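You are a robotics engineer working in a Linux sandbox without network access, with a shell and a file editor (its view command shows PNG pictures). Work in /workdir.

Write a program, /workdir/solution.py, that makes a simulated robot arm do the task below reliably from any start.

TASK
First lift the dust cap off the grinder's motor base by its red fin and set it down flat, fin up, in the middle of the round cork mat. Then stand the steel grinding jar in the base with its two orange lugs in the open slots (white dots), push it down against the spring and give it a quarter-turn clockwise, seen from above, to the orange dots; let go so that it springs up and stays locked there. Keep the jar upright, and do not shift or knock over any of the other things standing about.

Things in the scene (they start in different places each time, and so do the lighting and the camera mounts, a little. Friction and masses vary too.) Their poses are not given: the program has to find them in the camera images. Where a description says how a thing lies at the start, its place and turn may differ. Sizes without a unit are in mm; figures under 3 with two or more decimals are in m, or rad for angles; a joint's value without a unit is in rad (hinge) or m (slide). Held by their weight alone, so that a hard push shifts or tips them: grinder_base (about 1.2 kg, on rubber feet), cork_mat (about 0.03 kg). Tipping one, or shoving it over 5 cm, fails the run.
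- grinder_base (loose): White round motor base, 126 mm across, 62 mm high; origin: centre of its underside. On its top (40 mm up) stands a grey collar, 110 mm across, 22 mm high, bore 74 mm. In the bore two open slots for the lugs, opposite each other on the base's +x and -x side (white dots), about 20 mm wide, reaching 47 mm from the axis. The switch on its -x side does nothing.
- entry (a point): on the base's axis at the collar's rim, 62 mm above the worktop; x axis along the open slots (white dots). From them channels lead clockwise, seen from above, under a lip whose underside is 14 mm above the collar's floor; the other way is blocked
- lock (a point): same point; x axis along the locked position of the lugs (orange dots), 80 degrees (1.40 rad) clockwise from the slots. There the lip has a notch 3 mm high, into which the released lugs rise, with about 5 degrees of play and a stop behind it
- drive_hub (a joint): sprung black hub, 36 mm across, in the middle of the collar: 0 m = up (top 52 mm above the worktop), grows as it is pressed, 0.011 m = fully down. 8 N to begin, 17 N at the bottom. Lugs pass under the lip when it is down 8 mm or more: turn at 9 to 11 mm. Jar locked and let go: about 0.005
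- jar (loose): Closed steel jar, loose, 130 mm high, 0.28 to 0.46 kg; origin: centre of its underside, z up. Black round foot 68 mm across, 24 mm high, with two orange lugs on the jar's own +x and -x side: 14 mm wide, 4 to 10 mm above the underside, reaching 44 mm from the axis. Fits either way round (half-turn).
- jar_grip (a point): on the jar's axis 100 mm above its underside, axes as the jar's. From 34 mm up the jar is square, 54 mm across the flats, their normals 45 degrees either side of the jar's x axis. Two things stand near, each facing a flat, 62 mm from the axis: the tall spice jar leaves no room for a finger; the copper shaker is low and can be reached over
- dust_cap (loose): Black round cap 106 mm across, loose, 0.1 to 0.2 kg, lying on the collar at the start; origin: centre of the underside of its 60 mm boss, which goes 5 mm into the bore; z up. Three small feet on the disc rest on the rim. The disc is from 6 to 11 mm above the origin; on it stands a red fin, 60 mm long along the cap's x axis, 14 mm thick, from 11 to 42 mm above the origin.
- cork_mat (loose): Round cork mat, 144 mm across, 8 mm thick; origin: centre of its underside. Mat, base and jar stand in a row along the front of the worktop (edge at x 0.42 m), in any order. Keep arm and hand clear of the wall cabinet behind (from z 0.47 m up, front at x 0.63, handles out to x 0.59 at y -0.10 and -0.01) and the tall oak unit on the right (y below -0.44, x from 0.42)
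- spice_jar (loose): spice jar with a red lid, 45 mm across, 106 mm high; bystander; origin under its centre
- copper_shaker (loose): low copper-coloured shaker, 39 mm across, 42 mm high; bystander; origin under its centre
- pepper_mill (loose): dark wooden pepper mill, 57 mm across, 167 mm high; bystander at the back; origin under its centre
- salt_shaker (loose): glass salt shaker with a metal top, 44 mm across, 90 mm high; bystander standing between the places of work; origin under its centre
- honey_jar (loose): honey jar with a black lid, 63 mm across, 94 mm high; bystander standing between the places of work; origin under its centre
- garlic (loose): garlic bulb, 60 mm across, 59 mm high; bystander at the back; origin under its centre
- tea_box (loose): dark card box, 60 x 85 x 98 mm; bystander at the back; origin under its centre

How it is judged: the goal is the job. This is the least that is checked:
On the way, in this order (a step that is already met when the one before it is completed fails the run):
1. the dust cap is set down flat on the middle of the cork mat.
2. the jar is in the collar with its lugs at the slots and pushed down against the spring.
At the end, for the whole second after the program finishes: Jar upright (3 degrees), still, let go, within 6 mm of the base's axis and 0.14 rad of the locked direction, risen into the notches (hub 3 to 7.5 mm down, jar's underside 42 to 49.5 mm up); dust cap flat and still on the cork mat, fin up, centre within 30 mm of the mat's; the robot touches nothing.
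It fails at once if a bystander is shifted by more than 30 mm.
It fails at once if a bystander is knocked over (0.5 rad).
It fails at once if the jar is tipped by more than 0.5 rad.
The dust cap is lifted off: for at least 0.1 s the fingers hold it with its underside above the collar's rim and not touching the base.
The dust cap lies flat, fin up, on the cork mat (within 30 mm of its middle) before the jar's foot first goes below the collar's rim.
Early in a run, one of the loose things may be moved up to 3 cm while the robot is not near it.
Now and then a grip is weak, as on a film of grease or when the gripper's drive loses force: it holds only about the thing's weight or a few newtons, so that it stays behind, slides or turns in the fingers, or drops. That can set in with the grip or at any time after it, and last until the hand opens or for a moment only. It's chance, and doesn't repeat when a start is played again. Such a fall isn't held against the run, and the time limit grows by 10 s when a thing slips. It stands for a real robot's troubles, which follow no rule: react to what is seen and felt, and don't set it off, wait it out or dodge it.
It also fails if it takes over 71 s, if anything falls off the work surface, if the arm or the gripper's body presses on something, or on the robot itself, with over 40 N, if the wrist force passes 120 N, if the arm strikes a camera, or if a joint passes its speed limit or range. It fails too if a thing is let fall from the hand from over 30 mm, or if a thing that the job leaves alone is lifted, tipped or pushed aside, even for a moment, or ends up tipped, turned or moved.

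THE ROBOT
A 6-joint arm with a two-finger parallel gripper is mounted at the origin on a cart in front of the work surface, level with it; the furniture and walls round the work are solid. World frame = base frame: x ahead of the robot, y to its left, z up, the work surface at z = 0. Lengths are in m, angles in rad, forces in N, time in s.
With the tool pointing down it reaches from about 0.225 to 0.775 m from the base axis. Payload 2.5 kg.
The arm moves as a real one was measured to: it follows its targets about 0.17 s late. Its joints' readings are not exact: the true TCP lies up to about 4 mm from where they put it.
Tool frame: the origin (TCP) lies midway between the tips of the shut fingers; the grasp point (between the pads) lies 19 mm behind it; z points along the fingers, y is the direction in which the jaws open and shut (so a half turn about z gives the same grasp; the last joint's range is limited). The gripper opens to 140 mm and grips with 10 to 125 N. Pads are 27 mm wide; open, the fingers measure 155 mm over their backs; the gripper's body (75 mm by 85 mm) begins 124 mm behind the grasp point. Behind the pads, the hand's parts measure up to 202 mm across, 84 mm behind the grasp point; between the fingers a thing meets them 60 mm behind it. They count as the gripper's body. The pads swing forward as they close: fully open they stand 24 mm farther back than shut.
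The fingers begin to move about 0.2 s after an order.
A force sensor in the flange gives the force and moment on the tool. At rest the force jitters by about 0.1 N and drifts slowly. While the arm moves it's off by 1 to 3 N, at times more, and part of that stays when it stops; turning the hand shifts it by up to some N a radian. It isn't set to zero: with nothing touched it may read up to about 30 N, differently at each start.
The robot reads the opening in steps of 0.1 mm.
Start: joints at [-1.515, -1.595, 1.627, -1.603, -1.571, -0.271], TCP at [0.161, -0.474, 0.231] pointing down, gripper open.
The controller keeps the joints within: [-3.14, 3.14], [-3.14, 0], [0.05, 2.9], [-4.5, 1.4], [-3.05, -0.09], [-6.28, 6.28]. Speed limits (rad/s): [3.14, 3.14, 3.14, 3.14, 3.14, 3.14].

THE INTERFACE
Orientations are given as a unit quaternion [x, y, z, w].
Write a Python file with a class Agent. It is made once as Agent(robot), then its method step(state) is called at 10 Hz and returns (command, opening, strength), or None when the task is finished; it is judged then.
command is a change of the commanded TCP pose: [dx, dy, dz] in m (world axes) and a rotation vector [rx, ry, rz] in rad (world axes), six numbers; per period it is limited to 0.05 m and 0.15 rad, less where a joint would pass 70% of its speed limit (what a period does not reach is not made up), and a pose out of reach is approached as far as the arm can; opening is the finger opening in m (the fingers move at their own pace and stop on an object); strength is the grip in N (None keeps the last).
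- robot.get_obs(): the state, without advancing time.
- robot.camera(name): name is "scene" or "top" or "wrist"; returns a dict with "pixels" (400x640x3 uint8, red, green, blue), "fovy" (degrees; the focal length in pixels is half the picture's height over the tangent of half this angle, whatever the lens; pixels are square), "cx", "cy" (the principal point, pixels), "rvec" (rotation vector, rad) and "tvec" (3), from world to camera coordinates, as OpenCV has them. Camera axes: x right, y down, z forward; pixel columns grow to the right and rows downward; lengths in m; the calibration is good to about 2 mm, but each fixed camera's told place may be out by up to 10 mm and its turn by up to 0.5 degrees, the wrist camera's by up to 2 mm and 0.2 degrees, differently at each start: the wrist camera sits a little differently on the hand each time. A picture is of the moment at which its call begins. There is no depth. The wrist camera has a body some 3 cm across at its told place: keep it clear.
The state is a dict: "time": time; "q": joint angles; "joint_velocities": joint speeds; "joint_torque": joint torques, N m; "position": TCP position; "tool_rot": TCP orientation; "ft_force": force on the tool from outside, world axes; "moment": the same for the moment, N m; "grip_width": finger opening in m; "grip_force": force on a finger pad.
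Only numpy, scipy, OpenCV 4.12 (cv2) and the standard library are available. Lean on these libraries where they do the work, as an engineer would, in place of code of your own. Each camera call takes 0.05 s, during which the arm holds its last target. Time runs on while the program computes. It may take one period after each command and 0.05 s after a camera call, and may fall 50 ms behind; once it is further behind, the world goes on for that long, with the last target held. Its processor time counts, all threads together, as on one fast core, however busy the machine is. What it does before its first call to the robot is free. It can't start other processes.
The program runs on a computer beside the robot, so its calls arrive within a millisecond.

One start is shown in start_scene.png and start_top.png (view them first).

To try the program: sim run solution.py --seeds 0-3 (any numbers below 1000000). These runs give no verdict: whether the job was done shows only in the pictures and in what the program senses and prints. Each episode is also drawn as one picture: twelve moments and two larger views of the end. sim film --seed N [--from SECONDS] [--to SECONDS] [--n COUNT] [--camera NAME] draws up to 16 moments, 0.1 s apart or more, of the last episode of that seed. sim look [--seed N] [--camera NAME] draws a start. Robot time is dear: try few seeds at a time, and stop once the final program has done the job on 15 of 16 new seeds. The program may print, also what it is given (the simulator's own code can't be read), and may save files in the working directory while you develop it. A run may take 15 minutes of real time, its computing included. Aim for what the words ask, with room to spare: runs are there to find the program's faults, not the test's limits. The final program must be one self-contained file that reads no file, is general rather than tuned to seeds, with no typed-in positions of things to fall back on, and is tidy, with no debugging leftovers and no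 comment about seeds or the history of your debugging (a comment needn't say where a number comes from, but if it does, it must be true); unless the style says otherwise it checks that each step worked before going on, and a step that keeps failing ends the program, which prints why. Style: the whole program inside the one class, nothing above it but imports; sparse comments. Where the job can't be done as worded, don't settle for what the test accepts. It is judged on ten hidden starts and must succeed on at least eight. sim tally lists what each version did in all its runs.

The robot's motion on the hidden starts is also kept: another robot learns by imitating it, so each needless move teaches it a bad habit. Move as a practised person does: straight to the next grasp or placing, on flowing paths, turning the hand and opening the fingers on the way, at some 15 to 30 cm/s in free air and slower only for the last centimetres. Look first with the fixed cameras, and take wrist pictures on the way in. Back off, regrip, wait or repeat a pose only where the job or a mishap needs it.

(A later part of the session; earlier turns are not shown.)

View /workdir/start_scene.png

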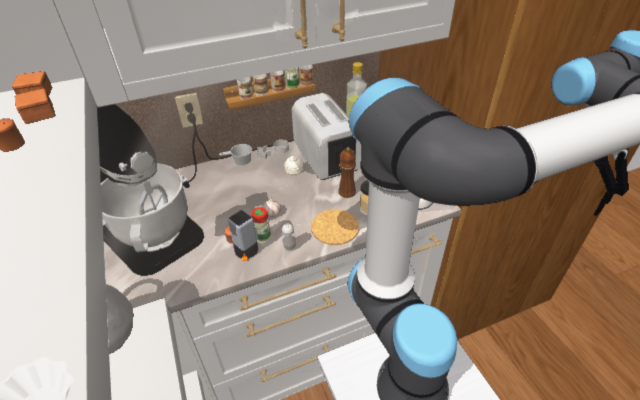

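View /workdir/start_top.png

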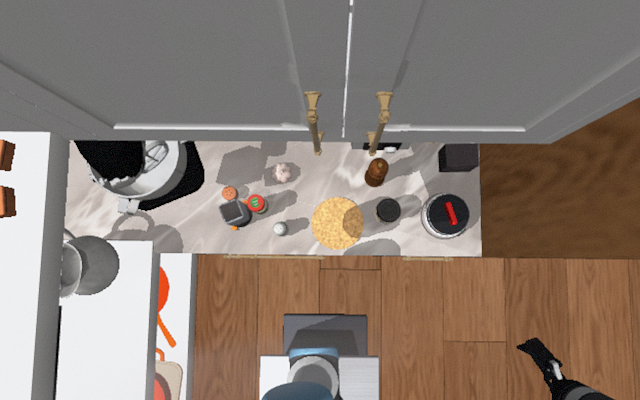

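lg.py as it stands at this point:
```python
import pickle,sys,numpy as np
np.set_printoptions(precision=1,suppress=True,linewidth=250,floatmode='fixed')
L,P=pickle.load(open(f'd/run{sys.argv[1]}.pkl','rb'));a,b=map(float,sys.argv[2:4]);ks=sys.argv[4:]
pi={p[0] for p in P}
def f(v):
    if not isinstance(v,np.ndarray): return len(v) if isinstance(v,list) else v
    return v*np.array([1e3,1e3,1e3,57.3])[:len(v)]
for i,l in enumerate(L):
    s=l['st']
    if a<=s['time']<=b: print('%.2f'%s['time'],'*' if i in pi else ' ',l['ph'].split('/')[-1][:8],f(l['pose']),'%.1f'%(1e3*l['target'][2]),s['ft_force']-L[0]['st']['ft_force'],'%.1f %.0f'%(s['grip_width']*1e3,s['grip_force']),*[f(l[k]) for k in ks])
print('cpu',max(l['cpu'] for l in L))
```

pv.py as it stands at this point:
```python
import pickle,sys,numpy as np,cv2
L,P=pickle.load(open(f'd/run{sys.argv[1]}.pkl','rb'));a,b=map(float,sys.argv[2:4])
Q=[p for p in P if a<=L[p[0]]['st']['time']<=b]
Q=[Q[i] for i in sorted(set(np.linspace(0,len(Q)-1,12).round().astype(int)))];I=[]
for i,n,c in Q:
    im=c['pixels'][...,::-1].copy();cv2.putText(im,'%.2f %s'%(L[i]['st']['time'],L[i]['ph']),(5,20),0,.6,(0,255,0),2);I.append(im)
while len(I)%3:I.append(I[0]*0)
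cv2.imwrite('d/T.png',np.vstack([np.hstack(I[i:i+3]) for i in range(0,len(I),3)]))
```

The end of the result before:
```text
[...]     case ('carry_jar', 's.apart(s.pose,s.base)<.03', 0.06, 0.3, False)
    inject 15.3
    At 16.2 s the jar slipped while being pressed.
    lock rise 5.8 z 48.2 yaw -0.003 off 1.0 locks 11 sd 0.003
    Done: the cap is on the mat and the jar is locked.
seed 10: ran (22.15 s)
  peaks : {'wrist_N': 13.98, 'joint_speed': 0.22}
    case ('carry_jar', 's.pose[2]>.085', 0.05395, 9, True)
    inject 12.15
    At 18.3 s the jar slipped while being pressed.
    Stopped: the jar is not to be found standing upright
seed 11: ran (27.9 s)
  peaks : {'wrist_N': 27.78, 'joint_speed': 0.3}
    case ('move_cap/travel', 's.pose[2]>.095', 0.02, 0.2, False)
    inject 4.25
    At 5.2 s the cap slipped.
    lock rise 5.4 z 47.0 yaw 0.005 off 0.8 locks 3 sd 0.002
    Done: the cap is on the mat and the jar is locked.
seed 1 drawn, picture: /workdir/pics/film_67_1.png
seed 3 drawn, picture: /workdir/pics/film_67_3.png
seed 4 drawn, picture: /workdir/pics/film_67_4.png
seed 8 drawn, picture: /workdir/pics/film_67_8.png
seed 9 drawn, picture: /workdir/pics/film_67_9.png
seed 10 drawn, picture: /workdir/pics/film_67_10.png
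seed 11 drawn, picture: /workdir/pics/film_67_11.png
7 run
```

```bash
cd /workdir; python3 lg.py 10 12 22 held slid; python3 lg.py 1 12.3 13.4 held; python3 lg.py 4 18.6 21 held;  python3 lg.py 9 15.2 17 held; python3 pv.py 8 8.5 15; cp d/T.png d/S.png; python3 pv.py 10 12.5 22
```

View /workdir/d/T.png

View /workdir/d/S.png

```text
12.05   travel [552.2 209.8  85.2  36.8] 111.9 [ 2.0 -1.7 -5.0] 52.5 80 [ -0.1   1.6 -83.5   0.1] False
12.15 * travel [552.2 209.8  91.9  36.8] 134.3 [ 2.1 -2.0 -4.9] 52.5 80 [  0.1   1.5 -83.4   0.1] False
12.30   travel [552.5 209.8 108.3  36.8] 161.8 [ 1.5 -2.6 -6.1] 52.5 80 [  0.1   1.5 -83.4   0.1] False
12.40   travel [552.4 209.8 124.4  36.8] 184.2 [ 0.9 -2.6 -4.4] 52.5 80 [  0.1   1.5 -83.4   0.1] False
12.50 * travel [552.9 209.9 147.1  36.8] 200.3 [ 0.9 -2.4 -2.6] 54.0 80 [  0.3   1.6 -83.1   0.1] False
12.65   travel [553.1 209.6 176.8  36.8] 209.9 [ 2.1 -1.5 -2.5] 54.0 80 [  0.3   1.6 -83.1   0.1] False
12.75   travel [552.4 207.4 191.2  36.3] 213.1 [ 2.2 -1.7  1.2] 53.9 80 [  0.3   1.6 -83.1   0.1] False
12.85 * travel [551.0 200.7 202.8  35.0] 213.1 [ 2.4 -2.0  0.6] 53.9 80 [  0.3   1.6 -83.1   0.1] False
13.00   travel [547.4 184.9 211.0  32.0] 213.1 [ 1.9 -0.5 -0.1] 53.9 80 [  0.3   1.6 -83.1   0.1] False
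13.10   travel [544.0 168.9 212.5  28.9] 213.1 [ 1.1 -0.9 -0.0] 53.9 80 [  0.3   1.6 -83.1   0.1] False
13.20 * travel [539.2 146.4 213.0  24.6] 213.1 [-0.0 -0.7  0.5] 53.9 80 [  0.3   1.6 -83.1   0.1] False
13.35   travel [532.1 114.0 213.2  18.3] 213.1 [ 1.0 -0.8 -0.1] 53.9 80 [  0.3   1.6 -83.1   0.1] False
13.45   travel [527.4  92.5 213.2  14.1] 213.1 [ 1.4 -1.9  0.4] 53.9 80 [  0.3   1.6 -83.1   0.1] False
13.55 * travel [522.0  67.7 213.2   9.3] 213.1 [ 1.4 -1.6  0.6] 53.9 80 [  0.3   1.6 -83.1   0.1] False
13.70   travel [514.6  34.4 213.2   2.8] 213.1 [ 0.5 -0.1 -0.5] 53.9 80 [  0.3   1.6 -83.1   0.1] False
13.80   travel [509.9  13.1 213.2  -1.3] 210.7 [ 0.5 -2.1 -0.8] 53.9 80 [  0.3   1.6 -83.1   0.1] False
13.90 * travel [505.2  -8.5 213.0  -5.5] 203.3 [ 1.1 -1.2 -0.3] 53.9 80 [  0.3   1.6 -83.1   0.1] False
14.05   travel [499.9 -31.2 210.7  -9.9] 191.1 [-0.4 -1.4 -0.1] 53.9 80 [  0.3   1.6 -83.1   0.1] False
14.15   travel [497.8 -40.2 205.9 -11.7] 174.1 [ 0.1 -1.7  0.4] 53.9 80 [  0.3   1.6 -83.1   0.1] False
14.25 * travel [496.5 -45.6 196.3 -12.8] 161.9 [ 0.6 -1.9  0.6] 53.9 80 [  0.3   1.6 -83.1   0.1] False
14.40   travel [495.6 -48.0 178.6 -13.3] 154.5 [-0.9 -1.6  0.1] 53.9 80 [  0.3   1.6 -83.1   0.1] False
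14.50   travel [495.6 -48.3 168.4 -13.4] 152.1 [ 0.0 -2.0  0.0] 53.9 80 [  0.3   1.6 -83.1   0.1] False
14.60 * enter_co [495.6 -48.4 159.8 -13.5] 149.6 [ 0.7 -1.7 -1.1] 53.9 80 [  0.3   1.6 -83.1   0.1] False
14.75   enter_co [495.7 -48.4 153.5 -13.5] 147.1 [-0.4 -0.7  0.4] 53.9 80 [  0.3   1.6 -83.1   0.1] False
14.85 * enter_co [495.7 -48.6 151.0 -13.5] 144.6 [ 0.4 -1.3 -0.2] 53.9 80 [  0.3   1.6 -83.1   0.1] False
15.00   enter_co [495.7 -48.8 147.8 -13.5] 142.1 [ 0.4 -1.2 -0.2] 53.9 80 [  0.3   1.6 -83.1   0.1] False
15.10 * enter_co [495.8 -48.9 145.8 -13.5] 139.6 [ 1.0 -1.1 -0.1] 53.9 80 [  0.3   1.6 -83.1   0.1] False
15.25   enter_co [495.8 -49.0 142.8 -13.5] 137.1 [-0.2 -0.9  0.2] 53.9 80 [  0.3   1.6 -83.1   0.1] False
15.35 * enter_co [495.8 -49.1 140.8 -13.5] 134.6 [ 0.0 -1.3  0.4] 53.9 80 [  0.3   1.6 -83.1   0.1] False
15.50   press_ja [495.8 -49.2 137.8 -13.5] 132.6 [ 0.3 -1.1  0.1] 53.9 80 [  0.3   1.6 -83.1   0.1] False
15.60   press_ja [495.8 -49.2 135.8 -13.5] 130.6 [ 0.2 -1.7  0.2] 53.9 80 [  0.3   1.6 -83.1   0.1] False
15.70 * press_ja [495.7 -49.3 133.8 -13.5] 128.6 [ 0.3 -1.6  0.1] 53.9 80 [  0.3   1.6 -83.1   0.1] False
15.85   press_ja [495.7 -49.3 131.2 -13.5] 126.6 [ 0.8 -1.8 -0.1] 53.9 80 [  0.3   1.6 -83.1   0.1] False
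15.95   press_ja [495.7 -49.3 129.6 -13.5] 126.0 [ 0.3 -1.9  0.1] 53.9 80 [  0.3   1.6 -83.1   0.1] False
16.05 * press_ja [495.7 -49.3 127.8 -13.5] 125.4 [ 0.3 -1.9  0.4] 53.9 80 [  0.3   1.6 -83.1   0.1] False
16.20   press_ja [495.7 -49.3 126.3 -13.5] 124.8 [ 0.1 -1.9  0.2] 53.9 80 [  0.3   1.6 -83.1   0.1] False
16.30   press_ja [495.7 -49.3 125.7 -13.5] 124.2 [ 0.4 -1.4  0.0] 53.9 80 [  0.3   1.6 -83.1   0.1] False
16.40 * press_ja [495.7 -49.3 125.1 -13.5] 123.6 [ 0.4 -1.6  0.2] 53.9 80 [  0.3   1.6 -83.1   0.1] False
16.55   press_ja [495.7 -49.3 124.4 -13.5] 123.0 [ 0.5 -1.3  0.2] 53.9 80 [  0.3   1.6 -83.1   0.1] False
16.65   press_ja [495.7 -49.3 123.9 -13.5] 122.4 [ 0.4 -1.3  0.2] 53.9 80 [  0.3   1.6 -83.1   0.1] False
16.75 * press_ja [495.7 -49.3 123.3 -13.5] 121.8 [ 0.3 -1.7  0.5] 53.9 80 [  0.3   1.6 -83.1   0.1] False
16.90   press_ja [495.7 -49.3 122.6 -13.5] 121.2 [ 0.0 -1.5  0.8] 53.9 80 [  0.3   1.6 -83.1   0.1] False
17.00   press_ja [495.7 -49.3 122.1 -13.5] 120.6 [ 0.3 -1.7  0.7] 53.9 80 [  0.3   1.6 -83.1   0.1] False
17.10 * press_ja [495.7 -49.3 121.5 -13.5] 120.0 [ 0.0 -1.7  1.3] 53.9 80 [  0.3   1.6 -83.1   0.1] False
17.25   press_ja [495.7 -49.3 120.8 -13.5] 119.4 [ 0.0 -1.5  0.6] 53.9 80 [  0.3   1.6 -83.1   0.1] False
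17.35   press_ja [495.7 -49.3 120.3 -13.5] 118.8 [ 0.1 -1.6  0.7] 53.9 80 [  0.3   1.6 -83.1   0.1] False
17.45 * press_ja [495.7 -49.3 119.7 -13.5] 118.2 [ 0.3 -2.1  0.2] 53.9 80 [  0.3   1.6 -83.1   0.1] False
17.60   press_ja [495.7 -49.3 119.0 -13.5] 117.6 [-0.2 -2.0 -0.1] 53.9 80 [  0.3   1.6 -83.1   0.1] False
17.70   press_ja [495.7 -49.3 118.5 -13.5] 117.0 [-0.2 -1.6  0.1] 53.9 80 [  0.3   1.6 -83.1   0.1] False
17.80 * release [495.7 -49.3 117.9 -13.5] 117.0 [ 0.3 -1.5  0.2] 53.9 80 [  0.3   1.6 -83.1   0.1] False
18.00   release [495.7 -49.3 117.1 -13.5] 117.0 [-0.1 -1.9  0.0] 53.9 0 [  0.3   1.6 -83.1   0.1] False
18.10   release [495.7 -49.3 117.0 -13.5] 117.0 [-0.1 -1.9 -0.1] 53.9 0 [  0.3   1.6 -83.1   0.1] False
18.20   release [495.7 -49.3 117.0 -13.5] 117.0 [-0.1 -1.9  0.1] 75.9 0 [  0.3   1.6 -83.1   0.1] False
18.30   glide [495.7 -49.3 117.0 -13.5] 117.0 [ 0.1 -1.8 -0.0] 78.0 0 [  0.3   1.6 -83.1   0.1] False
18.40 * glide [495.7 -49.3 117.0 -13.5] 118.6 [-0.1 -2.1  0.1] 78.0 0 [  0.3   1.6 -83.1   0.1] False
18.55   glide [495.7 -49.3 117.1 -13.5] 123.2 [-0.5 -1.9 -0.3] 78.0 0 [  0.3   1.6 -83.1   0.1] False
18.65   glide [495.7 -49.3 118.2 -13.5] 131.0 [-0.4 -1.7 -0.5] 78.0 0 [  0.3   1.6 -83.1   0.1] False
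18.75   glide [495.6 -49.3 121.5 -13.5] 141.9 [-0.0 -1.2 -1.5] 78.0 0 [  0.3   1.6 -83.1   0.1] False
18.85   glide [495.7 -49.3 127.6 -13.5] 155.1 [-0.0 -1.1 -1.5] 78.0 0 [  0.3   1.6 -83.1   0.1] False
18.95   glide [495.7 -49.3 136.7 -13.5] 166.0 [ 0.3 -1.9 -0.5] 78.0 0 [  0.3   1.6 -83.1   0.1] False
19.05   glide [495.8 -49.3 148.1 -13.5] 173.8 [ 0.3 -0.9 -0.2] 78.0 0 [  0.3   1.6 -83.1   0.1] False
19.15   glide [495.9 -49.4 159.3 -13.5] 178.4 [-0.2 -1.3 -1.1] 78.0 0 [  0.3   1.6 -83.1   0.1] False
19.25   glide [495.9 -49.4 168.4 -13.5] 180.0 [ 0.1 -1.9  0.1] 78.0 0 [  0.3   1.6 -83.1   0.1] False
19.35   settle [495.9 -49.4 174.7 -13.5] 180.0 [-0.5 -1.2 -0.2] 78.0 0 [  0.3   1.6 -83.1   0.1] False
19.45 * glide [495.8 -49.3 178.1 -13.5] 180.5 [ 0.5 -1.7  0.3] 78.0 0 [  0.3   1.6 -83.1   0.1] False
19.60   glide [495.6 -49.3 179.7 -13.4] 182.1 [ 0.2 -2.0 -0.8] 78.0 0 [  0.3   1.6 -83.1   0.1] False
19.70   glide [494.6 -49.3 180.3 -13.3] 184.7 [ 0.6 -1.4 -0.4] 78.0 0 [  0.3   1.6 -83.1   0.1] False
19.80   glide [491.8 -49.3 181.4 -12.8] 188.3 [-0.1 -1.7 -0.5] 78.0 0 [  0.3   1.6 -83.1   0.1] False
19.90   glide [486.6 -49.3 183.5 -11.8] 192.8 [ 1.2 -1.8 -0.4] 78.0 0 [  0.3   1.6 -83.1   0.1] False
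20.00   glide [479.0 -49.3 186.6 -10.5] 197.2 [ 0.7 -3.2 -0.3] 78.0 0 [  0.3   1.6 -83.1   0.1] False
20.10   glide [469.2 -49.4 190.6  -8.7] 201.7 [ 0.8 -1.5 -1.3] 78.0 0 [  0.3   1.6 -83.1   0.1] False
20.20   glide [458.4 -49.4 194.9  -6.8] 205.3 [ 1.0 -2.3  0.1] 78.0 0 [  0.3   1.6 -83.1   0.1] False
20.30   glide [447.5 -49.4 199.3  -4.9] 207.9 [ 0.2 -1.1 -0.9] 78.0 0 [  0.3   1.6 -83.1   0.1] False
20.40   glide [437.7 -49.4 203.2  -3.2] 209.5 [ 0.6 -1.5 -0.3] 78.0 0 [  0.3   1.6 -83.1   0.1] False
20.50   glide [430.0 -49.4 206.2  -1.8] 210.0 [ 2.1 -1.6  0.4] 78.0 0 [  0.3   1.6 -83.1   0.1] False
20.60   settle [424.6 -49.3 208.3  -0.8] 210.0 [-0.3 -2.1 -0.2] 78.0 0 [  0.3   1.6 -83.1   0.1] False
20.60 * settle [424.6 -49.3 208.3  -0.8] 210.0 [-0.3 -2.1 -0.2] 78.0 0 [  0.3   1.6 -83.1   0.1] False
cpu 0.035926268000000094
12.30   travel [509.5 255.0 108.2 -51.4] 161.8 [ 1.5  1.4 -4.8] 52.4 80 [  0.4   1.8 -83.3  -0.0]
12.40   travel [509.5 255.0 124.3 -51.4] 184.2 [ 1.4  0.6 -4.9] 52.4 80 [  0.4   1.8 -83.3  -0.0]
12.50 * travel [510.0 255.1 147.1 -51.4] 200.3 [ 0.4  1.6 -3.0] 52.4 80 [  0.4   1.8 -83.1  -0.0]
12.65   travel [510.2 254.9 176.6 -51.4] 209.9 [ 1.0  2.1 -3.3] 53.8 8 [  0.4   1.8 -83.1  -0.0]
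12.75   travel [509.9 252.3 190.9 -51.4] 213.1 [-0.2  1.5 -3.3] 53.9 7 [  0.4   1.8 -83.1  -0.0]
12.85 * travel [509.9 244.9 202.4 -51.4] 213.1 [ 1.7  3.5 -3.2] 53.9 7 [  0.4   1.7 -82.6  -0.1]
13.00   travel [509.8 227.2 210.6 -51.4] 213.1 [ 1.0  1.8 -2.8] 53.9 7 [  0.4   1.7 -82.6  -0.1]
13.10   travel [510.0 209.4 212.1 -51.5] 213.1 [ 0.3  3.8 -3.8] 53.9 7 [  0.4   1.7 -82.6  -0.1]
13.20 * travel [510.2 184.3 212.6 -51.5] 213.1 [ 0.7  2.5 -2.8] 53.9 7 [  0.4   1.8 -82.5   0.0]
13.35   travel [510.2 148.0 212.8 -51.7] 213.1 [ 1.8  2.5 -4.0] 53.9 7 [  0.4   1.8 -82.5   0.0]
cpu 0.027222288999999955
18.65   turn_jar [500.5 -41.1 124.8   2.5] 123.9 [ 2.2 -1.0 11.9] 52.4 82 [ -0.3   0.4 -83.4  -0.1]
18.75   turn_jar [500.5 -41.1 124.8  -2.7] 123.9 [ 2.3 -1.0 12.4] 52.4 82 [ -0.3   0.4 -83.4  -0.1]
18.85   turn_jar [500.5 -41.1 124.8  -8.1] 123.9 [ 2.4 -1.2 10.8] 52.4 80 [ -0.3   0.4 -83.4  -0.1]
18.95   turn_jar [500.5 -41.1 124.8 -13.5] 123.9 [ 2.5 -1.5 11.6] 52.4 80 [ -0.3   0.4 -83.4  -0.1]
19.05   turn_jar [500.5 -41.1 124.8 -18.9] 123.9 [ 1.9 -1.1 11.5] 52.4 80 [ -0.3   0.4 -83.4  -0.1]
19.15   turn_jar [500.5 -41.2 124.7 -24.4] 123.9 [ 3.3 -0.3  5.9] 53.9 80 [ -0.3   0.4 -83.4  -0.1]
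19.25   turn_jar [500.5 -41.0 124.6 -29.8] 123.9 [ 1.9 -0.5  8.4] 53.9 80 [ -0.3   0.4 -83.4  -0.1]
19.35   turn_jar [500.5 -41.0 124.6 -35.2] 123.9 [ 2.0 -0.3  9.3] 53.9 80 [ -0.3   0.4 -83.4  -0.1]
19.45   turn_jar [500.5 -41.0 124.6 -40.7] 123.9 [ 0.9 -0.0  7.9] 53.9 80 [ -0.3   0.4 -83.4  -0.1]
19.55   turn_jar [500.5 -41.0 124.6 -46.1] 123.9 [ 2.0 -0.0  7.3] 53.9 80 [ -0.3   0.4 -83.4  -0.1]
19.65   turn_jar [500.5 -41.0 124.6 -51.5] 123.9 [ 1.8 -0.3  7.5] 53.9 80 [ -0.3   0.4 -83.4  -0.1]
19.75   turn_jar [500.4 -41.0 124.6 -56.2] 123.9 [ 0.7 -0.1  7.4] 53.9 80 [ -0.3   0.4 -83.4  -0.1]
19.85   turn_jar [500.4 -41.0 124.6 -60.0] 123.9 [ 0.6 -0.9  7.7] 53.9 80 [ -0.3   0.4 -83.4  -0.1]
19.95   turn_jar [500.4 -41.0 124.6 -62.6] 123.9 [0.5 1.1 8.1] 53.9 80 [ -0.3   0.4 -83.4  -0.1]
20.05   turn_jar [500.4 -41.0 124.6 -64.0] 123.9 [ 1.3 -0.2  7.1] 53.9 80 [ -0.3   0.4 -83.4  -0.1]
20.15 * release [500.4 -41.0 124.6 -64.5] 123.9 [0.7 0.1 7.7] 53.9 80 [ -0.3   0.4 -83.4  -0.1]
20.30   release [500.4 -41.0 124.6 -64.8] 123.9 [0.7 0.0 7.8] 53.9 4 [ -0.3   0.4 -83.4  -0.1]
20.40   release [500.4 -41.0 124.6 -64.8] 123.9 [0.9 0.2 7.8] 53.9 4 [ -0.3   0.4 -83.4  -0.1]
20.50   release [499.9 -40.9 124.0 -64.8] 123.9 [1.2 0.1 0.8] 75.9 0 [ -0.3   0.4 -83.4  -0.1]
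20.60 * glide [499.9 -40.9 123.9 -64.8] 123.9 [1.0 0.6 0.3] 78.0 0 [ -0.3   0.4 -83.4  -0.1]
20.80 * glide [499.9 -40.9 123.9 -64.8] 125.1 [1.2 0.2 0.5] 78.0 0 [ -0.3   0.4 -83.4  -0.1]
20.95   glide [499.9 -40.8 124.0 -64.8] 127.9 [0.6 0.8 0.3] 78.0 0 [ -0.3   0.4 -83.4  -0.1]
cpu 0.02300121799999999
15.30   travel [502.6 -16.1 204.2 -98.4] 174.4 [-0.6 -1.0 -3.7] 52.4 80 [ -0.3  -0.5 -83.6   0.1]
15.40   travel [502.7 -19.6 195.7 -97.3] 162.3 [-0.8 -1.4 -3.1] 52.4 80 [ -0.3  -0.5 -83.6   0.1]
15.50 * travel [502.6 -21.1 182.5 -96.8] 155.0 [-1.3 -1.3 -4.2] 52.4 80 [ -0.3  -0.5 -83.5   0.0]
15.65   travel [502.6 -21.7 166.4 -96.6] 152.5 [-0.7 -1.0  0.4] 60.0 0 [ -0.3  -0.5 -83.5   0.0]
15.75 * release [502.5 -21.7 159.4 -96.6] 152.5 [-0.7 -0.8  0.1] 60.0 0 [  -1.5   -1.2 -104.8    0.5]
15.95   release [502.6 -21.8 153.6 -96.6] 152.5 [-2.5 -0.9  5.9] 50.8 83 [  -1.5   -1.2 -104.8    0.5]
16.05   release [502.6 -21.8 153.2 -96.6] 152.5 [-3.1 -1.5  6.8] 50.8 83 [  -1.5   -1.2 -104.8    0.5]
16.15   release [502.5 -21.7 152.7 -96.6] 152.5 [-1.1 -1.0 -0.2] 73.2 0 [  -1.5   -1.2 -104.8    0.5]
16.25   glide [502.5 -21.7 152.6 -96.6] 152.5 [-0.7 -0.6 -0.0] 78.0 0 [  -1.5   -1.2 -104.8    0.5]
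16.35 * glide [502.5 -21.7 152.5 -96.6] 151.1 [-1.2 -0.8 -0.1] 78.0 0 [  -1.5   -1.2 -104.8    0.5]
16.50   glide [502.5 -21.7 152.4 -96.6] 146.9 [-0.8 -1.1 -0.2] 78.0 0 [  -1.5   -1.2 -104.8    0.5]
16.60   glide [502.5 -21.6 151.4 -96.6] 140.7 [-0.5 -1.2 -0.3] 78.0 0 [  -1.5   -1.2 -104.8    0.5]
16.70   glide [502.3 -21.5 148.5 -96.6] 136.5 [-0.4 -1.1 -0.4] 78.0 0 [  -1.5   -1.2 -104.8    0.5]
16.80   glide [502.0 -21.3 143.8 -96.6] 135.1 [-0.9 -1.5  0.2] 78.0 0 [  -1.5   -1.2 -104.8    0.5]
16.90   settle [501.7 -21.1 139.3 -96.6] 135.1 [-0.4 -1.4 -0.5] 78.0 0 [  -1.5   -1.2 -104.8    0.5]
17.00   grip [501.5 -21.0 136.6 -96.6] 135.1 [-1.1 -1.8 -0.8] 78.0 0 [  -1.5   -1.2 -104.8    0.5]
cpu 0.0345482359999999
```

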